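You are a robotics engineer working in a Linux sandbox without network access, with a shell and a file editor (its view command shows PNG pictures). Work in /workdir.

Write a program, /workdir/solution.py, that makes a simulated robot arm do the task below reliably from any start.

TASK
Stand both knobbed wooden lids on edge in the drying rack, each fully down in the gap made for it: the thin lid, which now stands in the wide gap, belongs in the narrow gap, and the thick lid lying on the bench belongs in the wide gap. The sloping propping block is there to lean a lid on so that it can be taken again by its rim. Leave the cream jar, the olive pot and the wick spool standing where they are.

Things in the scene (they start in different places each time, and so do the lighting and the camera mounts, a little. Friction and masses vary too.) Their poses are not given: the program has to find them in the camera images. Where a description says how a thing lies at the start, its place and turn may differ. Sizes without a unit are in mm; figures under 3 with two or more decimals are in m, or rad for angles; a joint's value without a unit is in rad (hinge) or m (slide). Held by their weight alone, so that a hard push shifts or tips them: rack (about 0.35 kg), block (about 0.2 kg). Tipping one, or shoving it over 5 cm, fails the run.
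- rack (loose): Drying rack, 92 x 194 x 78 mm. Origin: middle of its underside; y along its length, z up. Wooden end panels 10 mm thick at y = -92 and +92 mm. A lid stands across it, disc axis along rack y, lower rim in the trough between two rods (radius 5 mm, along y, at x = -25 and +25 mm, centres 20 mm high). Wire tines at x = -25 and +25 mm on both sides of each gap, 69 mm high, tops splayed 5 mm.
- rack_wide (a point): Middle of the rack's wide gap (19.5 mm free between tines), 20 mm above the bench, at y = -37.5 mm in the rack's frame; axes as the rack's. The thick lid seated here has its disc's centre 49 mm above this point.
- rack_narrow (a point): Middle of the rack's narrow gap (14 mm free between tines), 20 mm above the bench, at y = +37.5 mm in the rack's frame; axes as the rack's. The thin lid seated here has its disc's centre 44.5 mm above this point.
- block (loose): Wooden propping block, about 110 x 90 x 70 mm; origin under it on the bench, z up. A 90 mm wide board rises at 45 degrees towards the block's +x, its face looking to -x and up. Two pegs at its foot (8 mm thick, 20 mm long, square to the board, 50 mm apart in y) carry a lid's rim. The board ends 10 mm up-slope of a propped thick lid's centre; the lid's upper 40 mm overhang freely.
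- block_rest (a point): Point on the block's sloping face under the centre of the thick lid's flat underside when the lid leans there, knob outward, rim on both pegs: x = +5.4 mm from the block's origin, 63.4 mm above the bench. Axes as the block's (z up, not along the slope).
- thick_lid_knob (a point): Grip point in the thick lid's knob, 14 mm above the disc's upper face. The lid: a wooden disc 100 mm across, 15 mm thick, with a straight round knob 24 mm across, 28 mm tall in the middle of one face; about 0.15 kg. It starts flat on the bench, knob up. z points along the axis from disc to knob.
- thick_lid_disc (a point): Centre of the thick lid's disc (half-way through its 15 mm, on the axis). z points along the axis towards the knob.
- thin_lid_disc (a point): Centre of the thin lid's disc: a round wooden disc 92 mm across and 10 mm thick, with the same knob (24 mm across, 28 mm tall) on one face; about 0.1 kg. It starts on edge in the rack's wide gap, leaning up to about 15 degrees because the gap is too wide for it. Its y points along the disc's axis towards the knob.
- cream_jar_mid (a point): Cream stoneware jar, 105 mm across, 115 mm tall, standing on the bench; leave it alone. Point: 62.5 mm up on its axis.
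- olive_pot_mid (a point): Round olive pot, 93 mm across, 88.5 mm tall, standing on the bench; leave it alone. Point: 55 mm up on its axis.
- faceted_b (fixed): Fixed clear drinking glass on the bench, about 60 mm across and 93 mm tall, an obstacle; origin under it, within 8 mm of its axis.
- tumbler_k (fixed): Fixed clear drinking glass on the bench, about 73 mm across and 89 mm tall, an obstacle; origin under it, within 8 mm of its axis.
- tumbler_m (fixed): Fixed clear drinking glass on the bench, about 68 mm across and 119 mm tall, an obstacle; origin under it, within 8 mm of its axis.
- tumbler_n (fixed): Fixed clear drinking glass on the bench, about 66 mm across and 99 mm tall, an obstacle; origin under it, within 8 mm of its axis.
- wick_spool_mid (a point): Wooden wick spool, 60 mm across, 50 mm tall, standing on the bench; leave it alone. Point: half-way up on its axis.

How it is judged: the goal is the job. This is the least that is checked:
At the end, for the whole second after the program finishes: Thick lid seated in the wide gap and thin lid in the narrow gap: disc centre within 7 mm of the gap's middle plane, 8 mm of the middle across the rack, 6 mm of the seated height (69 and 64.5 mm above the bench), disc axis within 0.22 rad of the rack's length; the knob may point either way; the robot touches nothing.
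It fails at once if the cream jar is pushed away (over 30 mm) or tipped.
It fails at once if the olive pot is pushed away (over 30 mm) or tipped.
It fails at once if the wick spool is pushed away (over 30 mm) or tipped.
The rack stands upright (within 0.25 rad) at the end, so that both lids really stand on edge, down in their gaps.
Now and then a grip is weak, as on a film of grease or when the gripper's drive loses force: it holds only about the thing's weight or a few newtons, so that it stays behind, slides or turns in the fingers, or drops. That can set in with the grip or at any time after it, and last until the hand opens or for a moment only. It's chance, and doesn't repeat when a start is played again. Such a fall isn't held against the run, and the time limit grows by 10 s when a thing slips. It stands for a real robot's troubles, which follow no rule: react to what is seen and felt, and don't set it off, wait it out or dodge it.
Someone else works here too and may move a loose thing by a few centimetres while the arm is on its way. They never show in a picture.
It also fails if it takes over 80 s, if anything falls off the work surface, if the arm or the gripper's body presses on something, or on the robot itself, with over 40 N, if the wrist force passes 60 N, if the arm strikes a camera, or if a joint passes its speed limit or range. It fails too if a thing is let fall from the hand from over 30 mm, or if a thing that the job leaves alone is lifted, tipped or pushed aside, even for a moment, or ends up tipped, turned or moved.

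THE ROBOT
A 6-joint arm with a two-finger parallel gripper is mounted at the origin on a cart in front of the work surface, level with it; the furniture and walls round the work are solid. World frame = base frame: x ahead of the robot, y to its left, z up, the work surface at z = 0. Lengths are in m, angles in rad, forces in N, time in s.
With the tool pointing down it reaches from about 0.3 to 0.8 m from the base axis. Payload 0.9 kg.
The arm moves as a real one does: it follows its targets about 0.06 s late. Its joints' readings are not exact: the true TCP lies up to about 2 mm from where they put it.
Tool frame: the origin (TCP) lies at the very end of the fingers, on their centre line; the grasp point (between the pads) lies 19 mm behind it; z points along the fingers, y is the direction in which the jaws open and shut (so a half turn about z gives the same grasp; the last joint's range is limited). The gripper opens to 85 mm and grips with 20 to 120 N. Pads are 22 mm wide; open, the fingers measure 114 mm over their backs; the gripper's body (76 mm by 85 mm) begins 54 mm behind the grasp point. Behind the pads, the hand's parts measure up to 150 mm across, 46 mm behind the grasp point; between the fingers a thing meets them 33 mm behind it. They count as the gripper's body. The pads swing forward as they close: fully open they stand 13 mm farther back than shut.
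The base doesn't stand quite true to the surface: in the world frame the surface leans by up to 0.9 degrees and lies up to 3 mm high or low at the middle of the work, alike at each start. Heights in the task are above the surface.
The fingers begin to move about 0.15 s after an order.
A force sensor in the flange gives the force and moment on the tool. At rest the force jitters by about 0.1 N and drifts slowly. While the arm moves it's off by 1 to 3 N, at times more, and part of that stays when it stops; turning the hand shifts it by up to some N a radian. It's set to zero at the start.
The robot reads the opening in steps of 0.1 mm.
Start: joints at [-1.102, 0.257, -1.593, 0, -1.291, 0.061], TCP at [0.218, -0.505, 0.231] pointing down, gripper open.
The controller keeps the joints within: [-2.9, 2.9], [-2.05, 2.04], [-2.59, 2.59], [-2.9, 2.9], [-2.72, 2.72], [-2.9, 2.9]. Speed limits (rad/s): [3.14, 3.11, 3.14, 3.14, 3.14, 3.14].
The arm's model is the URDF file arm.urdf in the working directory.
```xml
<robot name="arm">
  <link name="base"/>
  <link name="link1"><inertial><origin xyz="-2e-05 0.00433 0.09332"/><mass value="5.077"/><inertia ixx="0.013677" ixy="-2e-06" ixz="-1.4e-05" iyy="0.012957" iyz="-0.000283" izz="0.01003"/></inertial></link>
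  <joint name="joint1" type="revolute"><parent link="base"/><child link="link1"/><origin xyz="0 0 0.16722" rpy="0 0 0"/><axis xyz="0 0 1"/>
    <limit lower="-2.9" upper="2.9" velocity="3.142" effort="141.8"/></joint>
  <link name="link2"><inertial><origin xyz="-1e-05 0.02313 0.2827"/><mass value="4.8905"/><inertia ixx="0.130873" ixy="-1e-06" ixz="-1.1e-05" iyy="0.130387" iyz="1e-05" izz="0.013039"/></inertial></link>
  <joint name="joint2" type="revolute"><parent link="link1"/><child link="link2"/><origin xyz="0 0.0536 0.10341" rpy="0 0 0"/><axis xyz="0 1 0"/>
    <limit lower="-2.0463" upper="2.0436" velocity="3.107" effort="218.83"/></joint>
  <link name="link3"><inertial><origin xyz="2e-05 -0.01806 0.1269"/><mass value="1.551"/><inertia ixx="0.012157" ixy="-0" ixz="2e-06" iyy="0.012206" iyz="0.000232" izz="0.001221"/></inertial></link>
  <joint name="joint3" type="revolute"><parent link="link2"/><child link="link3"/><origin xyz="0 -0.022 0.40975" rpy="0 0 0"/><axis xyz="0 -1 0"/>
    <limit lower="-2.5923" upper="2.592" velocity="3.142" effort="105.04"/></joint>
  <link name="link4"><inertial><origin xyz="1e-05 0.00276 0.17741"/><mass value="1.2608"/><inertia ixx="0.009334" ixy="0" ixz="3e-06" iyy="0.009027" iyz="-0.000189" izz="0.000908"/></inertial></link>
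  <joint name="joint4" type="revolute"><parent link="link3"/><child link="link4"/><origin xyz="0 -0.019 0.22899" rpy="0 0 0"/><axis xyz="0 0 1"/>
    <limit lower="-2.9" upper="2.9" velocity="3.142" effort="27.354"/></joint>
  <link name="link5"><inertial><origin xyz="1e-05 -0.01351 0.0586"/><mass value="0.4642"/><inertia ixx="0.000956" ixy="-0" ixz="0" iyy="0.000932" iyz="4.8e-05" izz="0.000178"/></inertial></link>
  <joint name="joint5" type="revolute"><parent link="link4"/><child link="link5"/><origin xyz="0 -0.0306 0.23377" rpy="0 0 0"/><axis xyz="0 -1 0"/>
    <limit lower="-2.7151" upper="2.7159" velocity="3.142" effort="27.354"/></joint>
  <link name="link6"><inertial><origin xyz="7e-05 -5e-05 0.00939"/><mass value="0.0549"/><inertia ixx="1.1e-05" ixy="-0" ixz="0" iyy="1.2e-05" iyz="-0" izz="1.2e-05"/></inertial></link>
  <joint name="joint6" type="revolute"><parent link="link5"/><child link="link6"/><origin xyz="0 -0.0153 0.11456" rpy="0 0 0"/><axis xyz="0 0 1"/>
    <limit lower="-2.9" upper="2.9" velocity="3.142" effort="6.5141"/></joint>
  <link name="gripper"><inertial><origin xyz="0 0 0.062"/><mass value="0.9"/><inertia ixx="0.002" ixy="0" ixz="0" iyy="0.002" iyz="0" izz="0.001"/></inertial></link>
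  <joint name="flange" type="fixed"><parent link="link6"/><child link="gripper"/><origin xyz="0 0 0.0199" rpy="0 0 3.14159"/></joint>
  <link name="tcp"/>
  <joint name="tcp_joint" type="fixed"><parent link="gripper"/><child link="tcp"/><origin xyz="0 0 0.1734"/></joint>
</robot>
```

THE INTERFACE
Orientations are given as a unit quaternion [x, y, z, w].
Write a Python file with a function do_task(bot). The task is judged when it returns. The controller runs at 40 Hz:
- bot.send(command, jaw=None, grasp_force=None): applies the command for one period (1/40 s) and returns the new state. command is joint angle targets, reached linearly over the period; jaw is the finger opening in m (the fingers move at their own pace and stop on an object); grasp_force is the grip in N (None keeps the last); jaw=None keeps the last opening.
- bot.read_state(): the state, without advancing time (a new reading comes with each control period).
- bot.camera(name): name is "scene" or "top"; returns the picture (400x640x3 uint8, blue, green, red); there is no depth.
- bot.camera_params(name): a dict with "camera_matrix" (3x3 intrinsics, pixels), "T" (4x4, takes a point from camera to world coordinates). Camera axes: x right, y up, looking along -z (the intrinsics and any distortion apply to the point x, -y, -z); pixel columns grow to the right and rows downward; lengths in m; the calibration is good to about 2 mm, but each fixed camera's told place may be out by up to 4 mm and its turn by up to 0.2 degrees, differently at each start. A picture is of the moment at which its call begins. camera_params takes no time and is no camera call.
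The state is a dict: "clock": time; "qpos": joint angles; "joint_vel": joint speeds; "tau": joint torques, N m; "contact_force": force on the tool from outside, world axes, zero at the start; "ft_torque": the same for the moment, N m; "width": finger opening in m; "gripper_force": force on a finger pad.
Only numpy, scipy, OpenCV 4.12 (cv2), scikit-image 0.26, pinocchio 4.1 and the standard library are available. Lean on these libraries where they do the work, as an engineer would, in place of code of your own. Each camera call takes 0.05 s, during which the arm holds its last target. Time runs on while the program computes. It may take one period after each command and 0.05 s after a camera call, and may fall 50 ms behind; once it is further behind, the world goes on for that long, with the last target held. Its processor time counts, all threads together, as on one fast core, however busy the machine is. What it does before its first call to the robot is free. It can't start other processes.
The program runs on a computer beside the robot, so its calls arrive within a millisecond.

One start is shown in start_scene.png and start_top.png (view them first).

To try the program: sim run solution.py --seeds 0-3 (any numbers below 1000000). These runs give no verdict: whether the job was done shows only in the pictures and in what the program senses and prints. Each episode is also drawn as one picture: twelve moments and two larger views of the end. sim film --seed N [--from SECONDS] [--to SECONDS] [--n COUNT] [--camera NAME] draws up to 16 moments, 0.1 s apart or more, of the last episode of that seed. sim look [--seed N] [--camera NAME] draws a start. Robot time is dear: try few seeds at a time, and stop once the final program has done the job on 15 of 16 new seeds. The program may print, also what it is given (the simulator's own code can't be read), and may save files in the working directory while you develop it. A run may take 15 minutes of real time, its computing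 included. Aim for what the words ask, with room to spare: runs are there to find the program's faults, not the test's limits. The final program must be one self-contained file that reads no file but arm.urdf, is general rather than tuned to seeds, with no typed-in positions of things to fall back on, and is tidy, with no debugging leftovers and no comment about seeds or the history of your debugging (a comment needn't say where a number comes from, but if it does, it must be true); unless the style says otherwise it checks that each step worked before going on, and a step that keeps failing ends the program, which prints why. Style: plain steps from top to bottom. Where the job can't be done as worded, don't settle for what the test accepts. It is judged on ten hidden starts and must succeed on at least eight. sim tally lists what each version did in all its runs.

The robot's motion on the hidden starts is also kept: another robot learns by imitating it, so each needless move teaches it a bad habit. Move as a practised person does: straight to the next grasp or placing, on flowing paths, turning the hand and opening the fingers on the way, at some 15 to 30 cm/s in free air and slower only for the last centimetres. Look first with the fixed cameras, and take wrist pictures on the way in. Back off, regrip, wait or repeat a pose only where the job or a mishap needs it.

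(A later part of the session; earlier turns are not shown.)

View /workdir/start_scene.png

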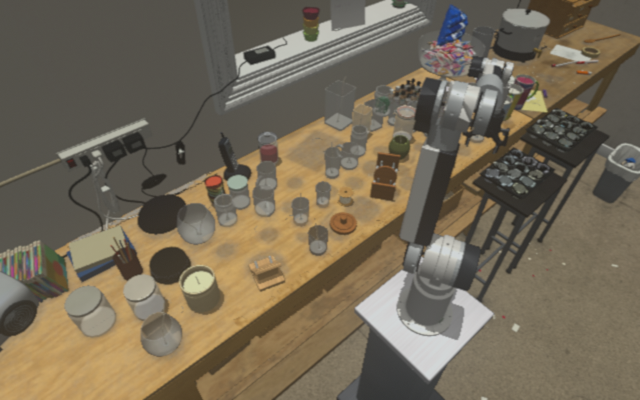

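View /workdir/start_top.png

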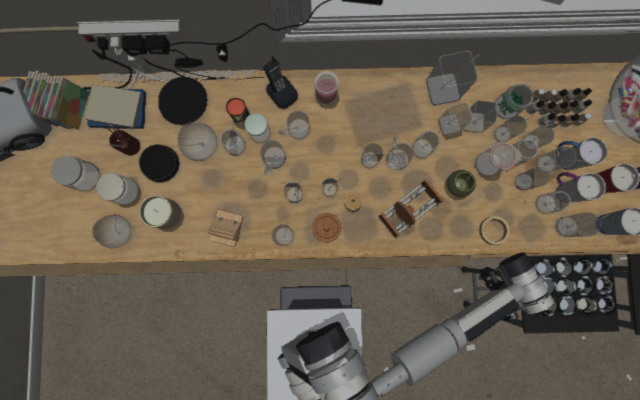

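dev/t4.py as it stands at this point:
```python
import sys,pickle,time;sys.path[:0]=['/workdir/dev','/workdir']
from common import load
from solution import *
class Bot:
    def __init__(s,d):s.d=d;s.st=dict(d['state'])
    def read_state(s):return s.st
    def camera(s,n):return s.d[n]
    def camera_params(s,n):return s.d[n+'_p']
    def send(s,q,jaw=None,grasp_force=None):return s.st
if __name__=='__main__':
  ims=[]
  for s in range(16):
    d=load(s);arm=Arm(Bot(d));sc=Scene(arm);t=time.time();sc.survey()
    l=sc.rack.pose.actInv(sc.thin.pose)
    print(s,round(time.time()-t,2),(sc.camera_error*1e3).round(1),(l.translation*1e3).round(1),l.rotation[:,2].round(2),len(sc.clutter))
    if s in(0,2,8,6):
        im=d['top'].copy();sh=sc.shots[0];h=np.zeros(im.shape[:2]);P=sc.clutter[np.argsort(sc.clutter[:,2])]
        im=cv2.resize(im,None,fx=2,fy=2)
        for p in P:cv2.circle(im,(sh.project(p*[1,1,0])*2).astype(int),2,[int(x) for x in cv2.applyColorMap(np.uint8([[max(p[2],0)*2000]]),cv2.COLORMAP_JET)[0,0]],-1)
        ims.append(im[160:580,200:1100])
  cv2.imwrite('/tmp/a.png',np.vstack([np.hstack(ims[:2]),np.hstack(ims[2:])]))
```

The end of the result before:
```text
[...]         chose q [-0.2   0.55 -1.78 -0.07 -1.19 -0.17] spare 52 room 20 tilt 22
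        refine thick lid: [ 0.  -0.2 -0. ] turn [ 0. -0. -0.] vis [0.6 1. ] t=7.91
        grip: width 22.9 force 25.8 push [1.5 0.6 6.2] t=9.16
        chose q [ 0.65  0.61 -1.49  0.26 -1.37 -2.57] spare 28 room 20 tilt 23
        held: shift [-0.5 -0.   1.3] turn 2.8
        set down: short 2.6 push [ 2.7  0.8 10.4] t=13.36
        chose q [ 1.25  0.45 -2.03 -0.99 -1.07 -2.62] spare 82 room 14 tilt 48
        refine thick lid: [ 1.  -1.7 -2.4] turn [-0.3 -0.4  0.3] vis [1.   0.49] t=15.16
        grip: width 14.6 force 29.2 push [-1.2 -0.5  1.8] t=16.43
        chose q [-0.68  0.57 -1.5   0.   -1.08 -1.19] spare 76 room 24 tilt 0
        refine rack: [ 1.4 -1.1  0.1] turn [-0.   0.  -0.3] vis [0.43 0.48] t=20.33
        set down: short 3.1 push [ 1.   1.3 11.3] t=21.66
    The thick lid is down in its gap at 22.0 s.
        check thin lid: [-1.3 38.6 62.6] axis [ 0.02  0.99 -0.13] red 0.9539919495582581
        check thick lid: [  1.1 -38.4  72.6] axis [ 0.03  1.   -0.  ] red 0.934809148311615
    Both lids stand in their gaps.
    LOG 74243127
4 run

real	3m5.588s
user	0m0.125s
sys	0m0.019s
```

```bash
cd /workdir; grep "search block" logs/all.log | grep -v clear | awk '{d=$6-$4; if(d>0.5) print $4,$6,d}' | sort -k3 -n | tail -12; echo; grep "search block" logs/all.log | grep -v clear | awk '{print int($4/4)*4}' | sort -n | uniq -c | tr '\n' ';'; echo; grep "search rack\|search thick" logs/all.log | grep -v clear | awk '{h=$(NF-2);b=$NF; if(b-h>1) print}' | sort | uniq | head -20
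cat > dev/t11.py <<'E'
from t4 import *
seed=sys.argv[1];log,pics=pickle.load(open(f'logs/s{seed}.pkl','rb'))
d=dict(state=pics[0][3],top=pics[0][1],top_p=pics[0][2],scene=pics[1][1],scene_p=pics[1][2])
arm=Arm(Bot(d));sc=Scene(arm);sc.survey();sc.thin.pose=sc.rack.pose*sc.thin.upright(37.5,1);sc.thin.in_gap=37.5
ims=[]
for t in map(float,sys.argv[2:]):
    k=next(k for k in range(0,len(pics),2) if pics[k][3]['clock']>t)
    sc.shots=[Shot(im,p,e,st) for (n,im,p,st),e in zip(pics[k:k+2],sc.camera_error.reshape(2,6))]
    sc.thick.pose=None;sc.find_lost(sc.thick);P=sc.thick.pose
    for F in(pose(),turn(X*np.pi)):
        sc.thick.pose=P*F;m=sc.fit(sc.thick,ANYHOW,learn=False);print(round(float(m),3),sc.thick.pose.rotation[:,2].round(2),round(sunk(sc.thick.points())*1e3,1))
    ims.append(np.hstack([cv2.resize(cv2.getRectSubPix(pics[k+i][1],(130,100),tuple(map(float,sh.project(P.translation)))),None,fx=5,fy=5,interpolation=cv2.INTER_CUBIC) for i,sh in enumerate(sc.shots)]))
cv2.imwrite('/tmp/a.png',np.vstack(ims))
E
python3 dev/t11.py 2 11.3 15.9 27.5
python3 - <<'E'
import pickle,numpy as np
for s in range(4,12):
    log,_=pickle.load(open(f'/workdir/logs/s{s}.pkl','rb'))
    print(s,[(round(st['clock'],2),round(st['gripper_force'])) for (q,j,st),(q0,j0,s0) in zip(log[1:],log) if j==0 and s0['gripper_force']>20 and st['gripper_force']<20])
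E
```

View /tmp/a.png

```text
0.0 5.7 5.7
-6.9 14.9 21.8

      1 -4;     27 0;      1 4;      3 8;     16 12;      7 16;      1 20;      3 24;     13 28;     15 32;      4 36;      2 40;
        search thick lid: here 627.0 best 911.8
        search thick lid: here 635.6 best 997.4
        search thick lid: here 753.6 best 951.8
        search thick lid: here 787.7 best 926.0
    lost thick lid: [-30, 526, 528] at [ 0.412 -0.004  0.033] axis [-0.58  0.    0.81] gap None red 0.95
0.36 [-0.58  0.01  0.82] 2.1
0.306 [ 0.5   0.01 -0.86] 5.7
    lost thick lid: [-43, 483, 481] at [ 0.412 -0.004  0.032] axis [-0.59 -0.01  0.81] gap None red 0.97
0.334 [-0.59  0.    0.81] 2.8
0.278 [ 0.53  0.02 -0.85] 5.3
    lost thick lid: [-75, 517, 521] at [ 0.412 -0.004  0.032] axis [-0.58  0.    0.81] gap None red 0.97
0.345 [-0.58  0.02  0.81] 2.4
0.277 [ 0.51  0.   -0.86] 5.7
4 [(19.82, 11)]
5 [(9.82, 12)]
6 []
7 [(5.87, 12)]
8 []
9 []
10 [(24.67, 17)]
11 []
```

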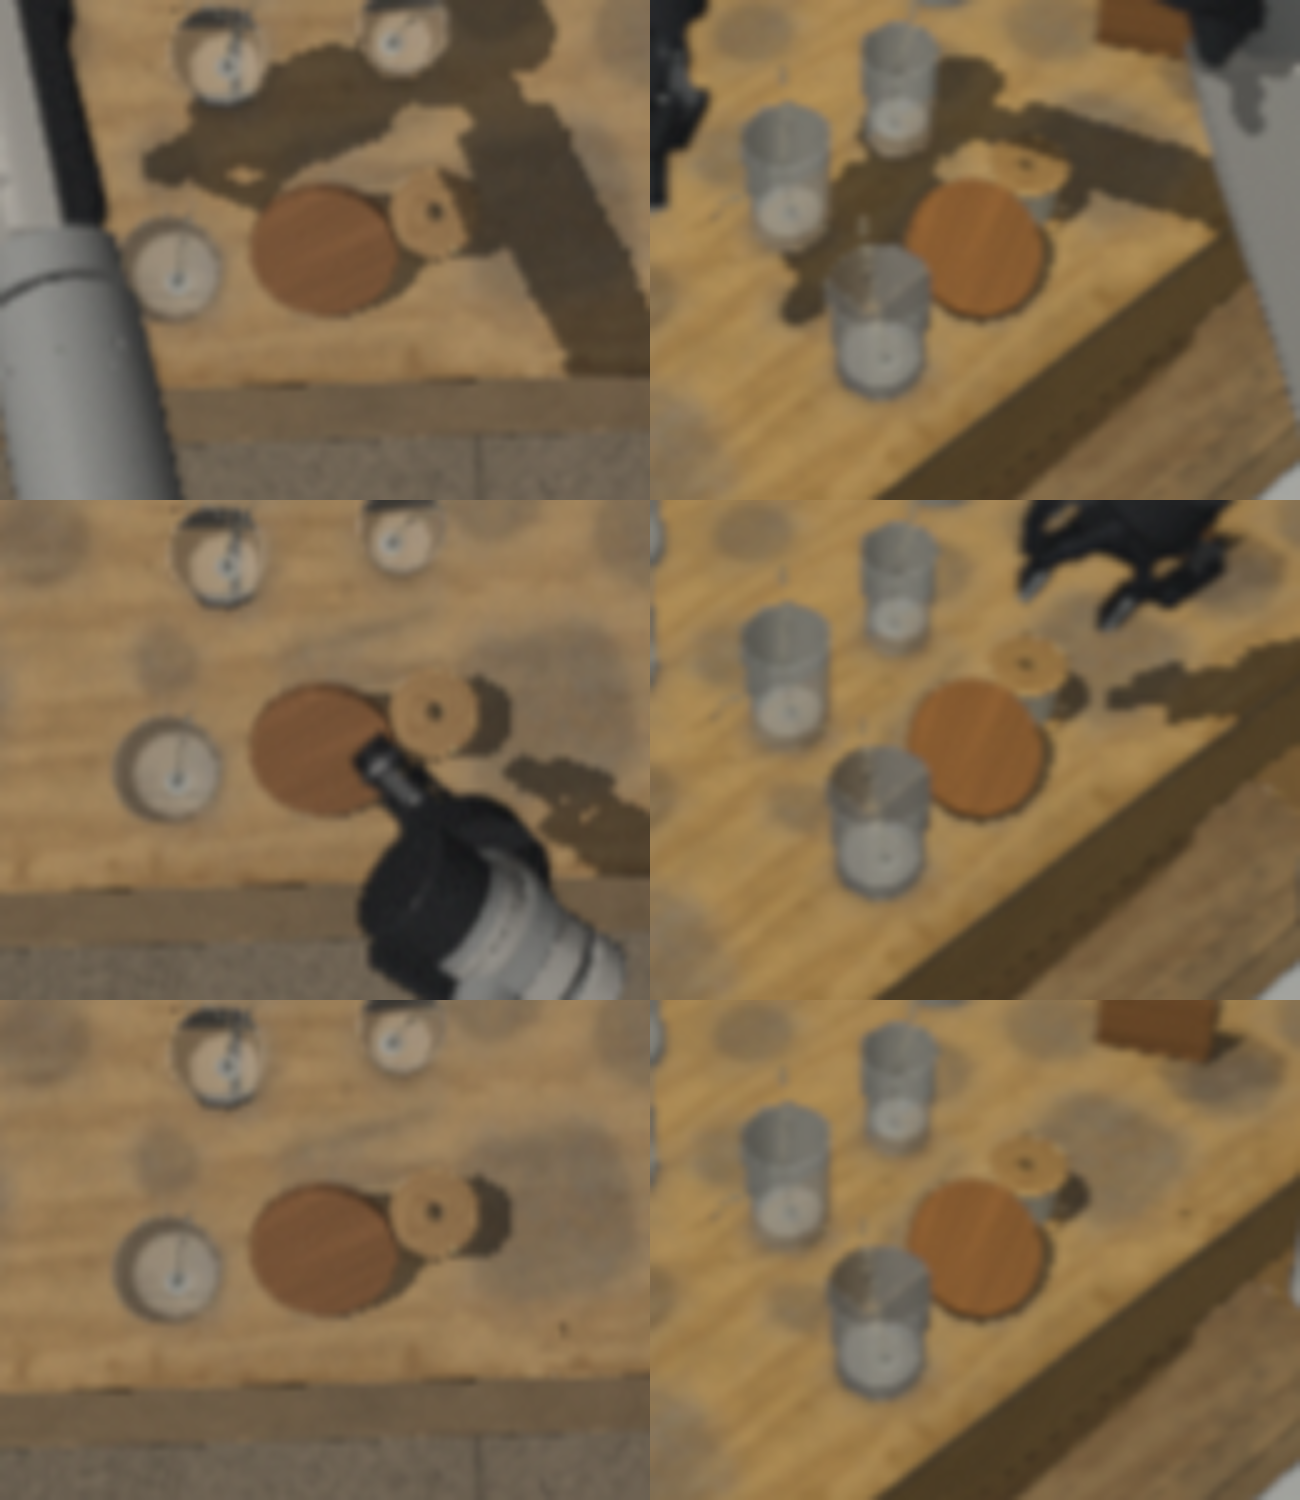

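```bash
cd /workdir && wc -l solution.py && sed -n 1,460p solution.py
```

```bash
cd /workdir && sed -n 460,860p solution.py
```

```bash
cd /workdir && sed -n 860,1300p solution.py
```

```text
1231 solution.py
"""Stand two knobbed lids on edge in the drying rack.

The thin lid is taken by its rim and moved from the wide gap to the narrow one.
The thick lid is taken by its knob, leant on the propping block, taken again by
its rim and lowered into the wide gap.

Things are found by a template search in the two fixed cameras, then placed
exactly by comparing a rendered model with the pictures. The same fit corrects
the cameras' told poses. The steps of the job are at the end of the file.
"""
import functools
import time
from collections import deque, namedtuple

import cv2
import numpy as np
import pinocchio as pin
from scipy.ndimage import binary_erosion
from scipy.optimize import differential_evolution
from scipy.spatial import cKDTree

cv2.setNumThreads(1)

MM = 1e-3
DBG = None  # DEV
X, Y, Z = np.eye(3)


class Mishap(Exception):
    """A lid is not where it should be and the hand is empty; the job goes on after a new look."""

    def __init__(self, lid, what):
        super().__init__(what)
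        self.lid = lid


class Touch(Exception):
    """The hand or the lid in it has met something, and the arm has stopped."""


class Failure(Exception):
    """The job cannot go on."""


# ------------------------------------------------------------------ geometry

def pose(position=(0, 0, 0), rotvec=(0, 0, 0)):
    return pin.SE3(pin.exp3(np.array(rotvec, float)), np.array(position, float))


def turn(rotvec):
    return pose(rotvec=rotvec)


def place(frame, points):
    return points @ frame.rotation.T + frame.translation


def aimed(position, axis):
    """A pose whose z points along the axis."""
    rotation = pin.Quaternion.FromTwoVectors(Z, np.array(axis, float)).matrix()
    return pin.SE3(rotation, np.array(position, float))


def grid(xs, ys, zs):
    return np.stack(np.meshgrid(xs, ys, zs, indexing="ij"), -1).reshape(-1, 3).astype(float)


def ring(radius, z, count=12):
    angles = np.arange(count) * 2 * np.pi / count
    return np.c_[radius * np.cos(angles), radius * np.sin(angles), np.full(count, z)]


CORNERS = grid((-1, 1), (-1, 1), (-1, 1))
# The bench's surface in the base frame, measured by touching it with the fingers.
BENCH = pose((0, 0, -2.1 * MM), (0.0107, -0.0044, 0))
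WORK_AREA = np.array([[0.33, -0.56], [0.72, 0.52]])     # where the search looks
CLUTTER_HEIGHT = 0.12                                   # the tallest glass


def sunk(points):
    """How far the lowest of the points lies below the bench."""
    return -place(BENCH.inverse(), points)[:, 2].min()


# -------------------------------------------------------- models of the things

WOOD, METAL, PALE_WOOD, LID_WOOD = MATERIALS = range(4)
UP_SLOPE = np.array([1, 0, 1]) / np.sqrt(2)
OFF_SLOPE = np.array([-1, 0, 1]) / np.sqrt(2)
BLOCK_REST = np.array([5.4, 0, 63.4])
PEG_LINE = BLOCK_REST - 47.9 * UP_SLOPE
WIDE_GAP, NARROW_GAP = -37.5, 37.5


class Part(namedtuple("Part", "frame half is_round material")):
    """A box, or a cylinder along z, with its half sizes."""

    def hull(self):
        corners = np.vstack([ring(1, -1, 16), ring(1, 1, 16)]) if self.is_round else CORNERS
        return place(self.frame, corners * self.half)


def box(centre, size, material, rotvec=(0, 0, 0)):
    return Part(pose(np.array(centre) * MM, rotvec), np.array(size) * MM / 2, False, material)


def rod(start, end, radius, material):
    start, end = np.array(start) * MM, np.array(end) * MM
    half = np.array([radius * MM, radius * MM, np.linalg.norm(end - start) / 2])
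    return Part(aimed((start + end) / 2, end - start), half, True, material)


class Thing:
    """A rigid thing: parts to render, and marks (feature, weight, points in mm) to search for."""

    def __init__(self, name, parts, marks):
        self.name, self.parts, self.marks, self.pose = name, parts, marks, None
        clouds = []
        for frame, half, is_round, _ in parts:
            points = grid(*(np.linspace(-1, 1, int(h / (4 * MM)) + 2) for h in half))
            if is_round:
                points[:, :2] /= np.maximum(np.hypot(*points[:, :2].T), 1)[:, None]
            clouds.append(place(frame, points * half))
        self.cloud = np.vstack(clouds)

    def points(self):
        return place(self.pose, self.cloud)


class Lid(Thing):
    """Origin in the disc's centre, z towards the knob."""

    def __init__(self, name, radius, thickness, gap, seat_height):
        face = thickness / 2
        parts = [rod((0, 0, -face), (0, 0, face), radius, LID_WOOD),
                 rod((0, 0, face), (0, 0, face + 28), 12, LID_WOOD)]
        marks = [("red", 1, np.vstack([ring(radius - 6, 0), ring(radius / 2, 0, 6)])),
                 ("red", -1, ring(radius + 14, 0))]
        super().__init__(name, parts, marks)
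        self.radius, self.thickness = radius * MM, thickness * MM
        self.gap, self.seat_height = gap, seat_height
        self.in_gap = None

    def upright(self, gap, side):
        """The pose in the rack's frame when standing in a gap, knob towards side * y."""
        return pose(np.array([0, gap, self.seat_height]) * MM, -side * X * np.pi / 2)

    def leaning(self, gap, side):
        """The same pose, leaning back, upright and leaning forward."""
        return [self.upright(gap, side) * pose(side * Y * 0.025, X * lean) * pose(-side * Y * 0.025)
                for lean in (-0.2, 0, 0.2)]

    def propped(self):
        """The pose in the block's frame when leaning on the board, rim on both pegs."""
        above_pegs = np.sqrt((self.radius + 4 * MM) ** 2 - (25 * MM) ** 2)
        centre = PEG_LINE * MM + above_pegs * UP_SLOPE + self.thickness / 2 * OFF_SLOPE
        return pose(centre, -Y * np.pi / 4)


def rack_model():
    parts = [box((0, y, 39), (92, 10, 78), WOOD) for y in (-92, 92)]
    for side in (-1, 1):
        x = 25 * side
        parts.append(rod((x, -87, 20), (x, 87, 20), 5, METAL))
        parts.append(rod((40 * side, -87, 8), (40 * side, 87, 8), 4.5, METAL))
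        for gap, free in ((WIDE_GAP, 19.5), (NARROW_GAP, 14)):
            for out in (-1, 1):
                y = gap + out * (free / 2 + 2.7)
                parts.append(rod((x, y, 20), (x, y, 55), 2.7, METAL))
                parts.append(rod((x, y, 55), (x, y + 5 * out, 69), 2.7, METAL))
    marks = [("red", 1, grid((-38, -13, 13, 38), (-92, 92), 76)),
             ("red", -1, grid((-30, 0, 30), (-116, 116), 76)),
             ("wire", 1, grid((-25, 25), (-75, -60, -10, 10, 60, 75), 22)),
             ("wire", 1, grid((-40, 40), (-70, -20, 20, 70), 8)),
             ("wire", -2, grid((-54, 0, 54), (-70, -10, 10, 70), 0))]
    return Thing("rack", parts, marks)


def block_model():
    board = BLOCK_REST - 27.5 * UP_SLOPE - 5 * OFF_SLOPE
    pegs = [PEG_LINE + y * Y for y in (-25, 25)]
    parts = [box((-10.5, 0, 4), (110, 90, 8), PALE_WOOD),
             box(board, (75, 90, 10), PALE_WOOD, -Y * np.pi / 4),
             box((8, 0, 30), (12, 70, 60), PALE_WOOD)]
    parts += [rod(peg, peg + 22 * OFF_SLOPE, 4, METAL) for peg in pegs]
    # The pegs give the place; the edges behind them tell back from front.
    edges = np.vstack([grid(44, (-35, -12, 12, 35), 8), grid(30, (-45, 45), 8),
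                       grid(12, (-35, -12, 12, 35), 70)])
    marks = [("wire", 1, np.array([peg + t * OFF_SLOPE for peg in pegs for t in (5, 15)])),
             ("wire", -1, np.vstack([grid(-36, (-36, -14, 0, 14, 36), 36),
                                       grid((-58, -14), (-25, 25), 36)])),
             ("grey", -0.5, grid((-10, 8), (-30, 0, 30), 56)),
             ("edge", 0.15, edges),
             ("edge", -0.15, edges * (-1, 1, 1) - 71 * X)]
    return Thing("block", parts, marks)


# ------------------------------------------------------------------- the arm

MODEL = pin.buildModelFromUrdf("arm.urdf")
DATA = MODEL.createData()
TCP = MODEL.getFrameId("tcp")
JOINT_RANGE = MODEL.upperPositionLimit - 0.1
PERIOD = 1 / 40
FAST, BRISK, SLOW, GENTLE, CREEP = 0.28, 0.16, 0.08, 0.04, 0.018     # m/s
FREE_FORCE, NEAR_FORCE, SEAT_FORCE = 10, 6, 3           # N: a push that counts as a touch
JOINT_SPEED = 1.6                                       # rad/s
SMOOTHING = np.sin(np.linspace(0, np.pi, 19)[1:-1])
LAG = len(SMOOTHING) // 2                               # periods
# Capsules round the links: (frame, one end, other end, radius) in mm.
LINKS = [("link1", (0, 0, -170), (0, 0, 100), 85), ("link2", (0, -130, 0), (0, 50, 0), 85),
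         ("link2", (0, 20, 0), (0, 20, 410), 62), ("link3", (0, -70, 0), (0, 80, 0), 68),
         ("link3", (0, -19, 0), (0, -19, 230), 46), ("link4", (0, 0, 0), (0, 0, 230), 40),
         ("link5", (0, -30, 0), (0, 70, 0), 45), ("link5", (0, -15, 0), (0, -15, 135), 38),
         ("tcp", (0, 0, -170), (0, 0, -100), 46)]


def tool_pose(q):
    pin.framesForwardKinematics(MODEL, DATA, q)
    return DATA.oMf[TCP].copy()


def jacobian(q):
    return pin.computeFrameJacobian(MODEL, DATA, q, TCP, pin.LOCAL_WORLD_ALIGNED)


def solve_joints(goal, near=None):
    """Joint angles for a tool pose, close to `near` or elbow up; None if out of reach."""
    if near is None:
        q = np.array([np.arctan2(goal.translation[1], goal.translation[0]), 0.3, -1.7, 0, -1.1, 0])
        twist = tool_pose(q).rotation.T @ goal.rotation
        q[5] = np.arctan2(twist[1, 0] - twist[0, 1], twist[0, 0] + twist[1, 1])
    else:
        q = near.copy()
    for _ in range(25):
        now = tool_pose(q)
        error = np.concatenate([goal.translation - now.translation,
                                pin.log3(goal.rotation @ now.rotation.T)])
        if np.abs(error).max() < 5e-5:
            q = (q + np.pi) % (2 * np.pi) - np.pi
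            return q if (np.abs(q) < JOINT_RANGE).all() and q[2] < 0 else None
        jac = jacobian(q)
        step = np.linalg.solve(jac.T @ jac + 1e-4 * np.eye(6), jac.T @ error)
        q += step * min(1, 0.5 / np.abs(step).max())
    return None


def hand_spheres(width):
    """Spheres that cover the hand at an opening: centres in the tool frame, and radii."""
    half = width / MM / 2
    finger = [(x, half + 7, z, 8) for x in (-4, 4) for z in (-7, -20, -33)]
    finger += [(0, half + 14, -48, 17), (0, 36 + half / 2, -68, 20)]
    spheres = [(x, side * y, z, r) for x, y, z, r in finger for side in (-1, 1)]
    spheres += [(x, y, -88, 18) for x, y, _ in ring(26, 0, 8)]
    spheres += [(0, 0, z, 44) for z in (-120, -160, -210)] + [(0, 0, -310, 100)]
    spheres = np.array(spheres) * MM
    return spheres[:, :3], spheres[:, 3]


class Arm:
    """Plays queued joint targets through a smoothing filter, so that moves run into one another."""

    def __init__(self, bot):
        self.bot, self.state = bot, bot.read_state()
        self.home = self.state["qpos"].copy()
        self.queue = deque()
        self.recent = deque([self.home] * len(SMOOTHING), len(SMOOTHING))
        self.forces = deque([self.state["contact_force"]] * 10, 10)
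        self.jaw, self.grip_force = self.state["width"], None
        self.force_limit, self.guard_from = FREE_FORCE, 0
        self.held = self.lid_in_hand = self.grip_width = None
        self.last_command = time.process_time()

    def end(self):
        """The joint angles at the end of what is queued."""
        return self.queue[-1] if self.queue else self.recent[-1]

    def tool(self):
        return tool_pose(self.state["qpos"])

    def moving(self):
        return bool(self.queue) or np.abs(self.recent[0] - self.recent[-1]).max() > 1e-6

    def push(self):
        """The force on the tool over and above what it felt a moment ago."""
        return self.forces[-1] - np.median(list(self.forces)[:-2], axis=0)

    def tick(self):
        """Run one control period, watching the grip and the wrist force."""
        self.recent.append(self.queue.popleft() if self.queue else self.recent[-1])
        target = np.average(self.recent, axis=0, weights=SMOOTHING)
        self.state = self.bot.send(target, jaw=self.jaw, grasp_force=self.grip_force)
        self.last_command = time.process_time()
        self.forces.append(self.state["contact_force"])
        if self.held and self.state["width"] < self.grip_width / 2:
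            lid, self.held = self.held, None
            lid.pose = self.tool() * self.lid_in_hand
            self.queue.clear()
            raise Mishap(lid, f"the {lid.name} slipped out of the fingers")
        if self.moving() and self.state["clock"] > self.guard_from and np.linalg.norm(self.push()) > self.force_limit:
            self.queue.clear()
            self.recent.extend([self.state["qpos"].copy()] * len(SMOOTHING))
            raise Touch

    def wait(self, seconds, until=lambda: False):
        """Let time pass, playing what is queued. True as soon as the condition holds."""
        for _ in range(round(seconds / PERIOD)):
            self.tick()
            if until():
                return True
        return False

    def keep_going(self):
        """Called from within long computations, so that the arm does not stall."""
        if self.moving() and time.process_time() - self.last_command > 0.016:
            self.tick()

    def run(self, leave=None, force_limit=FREE_FORCE):
        """Play the queue until `leave` targets remain, or to a standstill."""
        self.force_limit = force_limit
        try:
            while self.moving() if leave is None else len(self.queue) > leave:
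                self.tick()
        finally:
            self.force_limit = FREE_FORCE

    def expect_force_step(self, seconds):
        """Gripping, lifting off and backing away change the force without anything being struck."""
        self.guard_from = self.state["clock"] + seconds

    def follow(self, goal_q, points, progress, speed):
        """Queue a path of the TCP; the wrist joints turn in step with the progress."""
        path = self.end() + np.outer(progress, goal_q - self.end())
        for q, point in zip(path[1:-1], points[1:-1]):
            for _ in range(3):
                miss = point - tool_pose(q).translation
                jac = jacobian(q)[:3, :3]
                q[:3] += np.linalg.solve(jac.T @ jac + 1e-4 * np.eye(3), jac.T @ miss)
        path = np.clip(path, -JOINT_RANGE - 0.05, JOINT_RANGE + 0.05)
        spans = np.maximum(np.linalg.norm(np.diff(points, axis=0), axis=1) / speed,
                           np.abs(np.diff(path, axis=0)).max(axis=1) / JOINT_SPEED)
        times = np.r_[0, np.cumsum(spans)]
        ticks = np.linspace(0, times[-1], max(round(times[-1] / PERIOD), 1) + 1)[1:]
        self.queue.extend(np.transpose([np.interp(ticks, times, joint) for joint in path.T]))

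    def line(self, goal, speed):
        """Queue a short straight move."""
        goal_q = solve_joints(goal, self.end())
        if goal_q is None:
            raise Failure("a straight move leaves the arm's reach")
        points = np.linspace(tool_pose(self.end()).translation, goal.translation, 6)
        self.follow(goal_q, points, np.linspace(0, 1, 6), speed)

    def shift(self, offset, speed):
        self.line(pose(offset) * tool_pose(self.end()), speed)

    def swing(self, goal_q, obstacles):
        """Queue a round-shouldered arch that carries hand and lid over the things on the bench."""
        ends = [tool_pose(self.end()), tool_pose(goal_q)]
        centres, radii = hand_spheres(self.state["width"])
        hang = max((radii - centres @ end.rotation[2]).max() for end in ends)
        if self.held:
            lid = place(self.lid_in_hand, self.held.cloud)
            hang = max(hang, *((-lid @ end.rotation[2]).max() for end in ends))
        start, goal = (end.translation for end in ends)
        span = max(np.linalg.norm((goal - start)[:2]), MM)
        nearby = np.linalg.norm((obstacles - (start + goal) / 2)[:, :2], axis=1) < span / 2 + 0.065
        tallest = CLUTTER_HEIGHT if span > 0.15 else obstacles[nearby, 2].max(initial=0)
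        cruise = max(tallest + 0.025 + hang, goal[2] + min(span / 8, 0.02))
        progress = (1 - np.cos(np.linspace(0, np.pi, 41))) / 2
        shoulder = min(0.07 / span, 0.5)
        rise, fall = (np.sqrt(1 - np.maximum(1 - p / shoulder, 0) ** 2) for p in (progress, 1 - progress))
        points = start + np.outer(progress, goal - start)
        top = max(start[2], cruise)
        points[:, 2] = (top + progress * (cruise - top)
                        - (top - start[2]) * (1 - rise) - (cruise - goal[2]) * (1 - fall))
        self.follow(goal_q, points, progress, FAST)


# ------------------------------------------------------------------ pictures

CAMERAS = ("top", "scene")
SUBPIXELS = 2
# Log colour to two colour ratios and brightness, in units of their noise; shadows change only the last.
COLOUR_AXES = np.float32([[0, -1, 1], [-1, 0.5, 0.5], [1, 1, 1]] / np.array([[0.03], [0.07], [0.5]]))


def fill_hull(mask, outline, value=1):
    cv2.fillConvexPoly(mask, cv2.convexHull(np.int32(outline * 8)), value, shift=3)


class Shot:
    """One picture, with its feature maps and the part of it that the arm leaves in sight."""

    def __init__(self, image, params, error, state):
        haze = 0.8 * np.percentile(image[::5, ::5], 0.3, axis=(0, 1))
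        self.image = np.maximum(image - np.float32(haze), 0) + 5
        self.focal, self.centre = params["camera_matrix"][0, 0], params["camera_matrix"][:2, 2]
        self.told = pin.SE3(params["T"] @ np.diag([1.0, -1, -1, 1]))
        self.correct(error)
        self.tool = tool_pose(state["qpos"])
        self.in_sight = self.sight(state["qpos"], state["width"])
        blue, green, red = cv2.split(cv2.log(self.image))
        redness, warmth = red - green, red - blue
        bench = self.pixels(grid(np.linspace(0.38, 0.6, 15), np.linspace(-0.45, 0.45, 50), 0))
        bench_redness, bench_warmth = (float(np.percentile(a[bench][self.in_sight[bench] > 0], 60))
                                       for a in (redness, warmth))
        grey = np.clip(1 - warmth / bench_warmth, 0, 1)
        self.features = {
            "red": np.clip((redness - bench_redness - 0.06) / 0.1, 0, 1),
            "grey": grey,
            "wire": cv2.morphologyEx(grey, cv2.MORPH_TOPHAT, np.ones((9, 9))),
            "green": np.clip((warmth * bench_redness / bench_warmth - redness) / 0.3, 0, 1),
            "edge": np.minimum(cv2.morphologyEx(green, cv2.MORPH_GRADIENT, np.ones((3, 3))) / 0.2, 1)}
        # The arm is black and grey, so what has colour inside its rough outline is still in sight.
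        self.in_sight |= cv2.erode(np.uint8(grey < 0.5), np.ones((3, 3)))

    def correct(self, error):
        self.pose = pin.SE3(pin.exp3(error[3:]) @ self.told.rotation, self.told.translation + error[:3])

    def project(self, points):
        local = (points - self.pose.translation) @ self.pose.rotation
        return local[..., :2] / local[..., 2:] * self.focal + self.centre

    def pixels(self, points):
        """Row and column indices of world points."""
        column, row = np.clip(self.project(points).round(), 0, (639, 399)).astype(int).T
        return row, column

    def window(self, points, margin):
        """The corners of the part of the picture round some world points."""
        outline = self.project(points)
        low = np.clip(outline.min(0) - margin, 0, (630, 390)).astype(int)
        return low, np.clip(outline.max(0) + margin + 2, low + 10, (640, 400)).astype(int)

    def sight(self, q, width):
        """A mask that is 0 where the arm, in this posture, hides the bench."""
        mask = np.ones(self.image.shape[:2], np.uint8)
        half = width / MM / 2
        fingers = [("tcp", (0, side * (half + 6), -8), (0, side * (half + 8), -40), 13) for side in (-1, 1)]
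        fingers += [("tcp", (0, side * (half + 12), -50), (0, side * (38 + half / 2), -75), 22) for side in (-1, 1)]
        tool_pose(q)
        for frame, start, end, radius in LINKS + fingers:
            ends = place(DATA.oMf[MODEL.getFrameId(frame)], np.array([start, end]) * MM)
            distance = np.linalg.norm(ends - self.pose.translation, axis=1).min()
            a, b = self.project(ends).round().astype(int)
            cv2.line(mask, a, b, 0, int(2 * radius * MM * self.focal / distance) + 3)
        return mask

    def in_sight_past(self, things):
        """The sight mask with these things' outlines blanked too."""
        hidden = np.zeros_like(self.in_sight)
        for thing in things:
            fill_hull(hidden, self.project(thing.points()))
        return self.in_sight & ~cv2.dilate(hidden, np.ones((5, 5)))


# Points are in the camera's frame; `own` and `covered` are the seen and the hidden parts of the first thing.
Rendering = namedtuple("Rendering", "points normals materials own covered")
```

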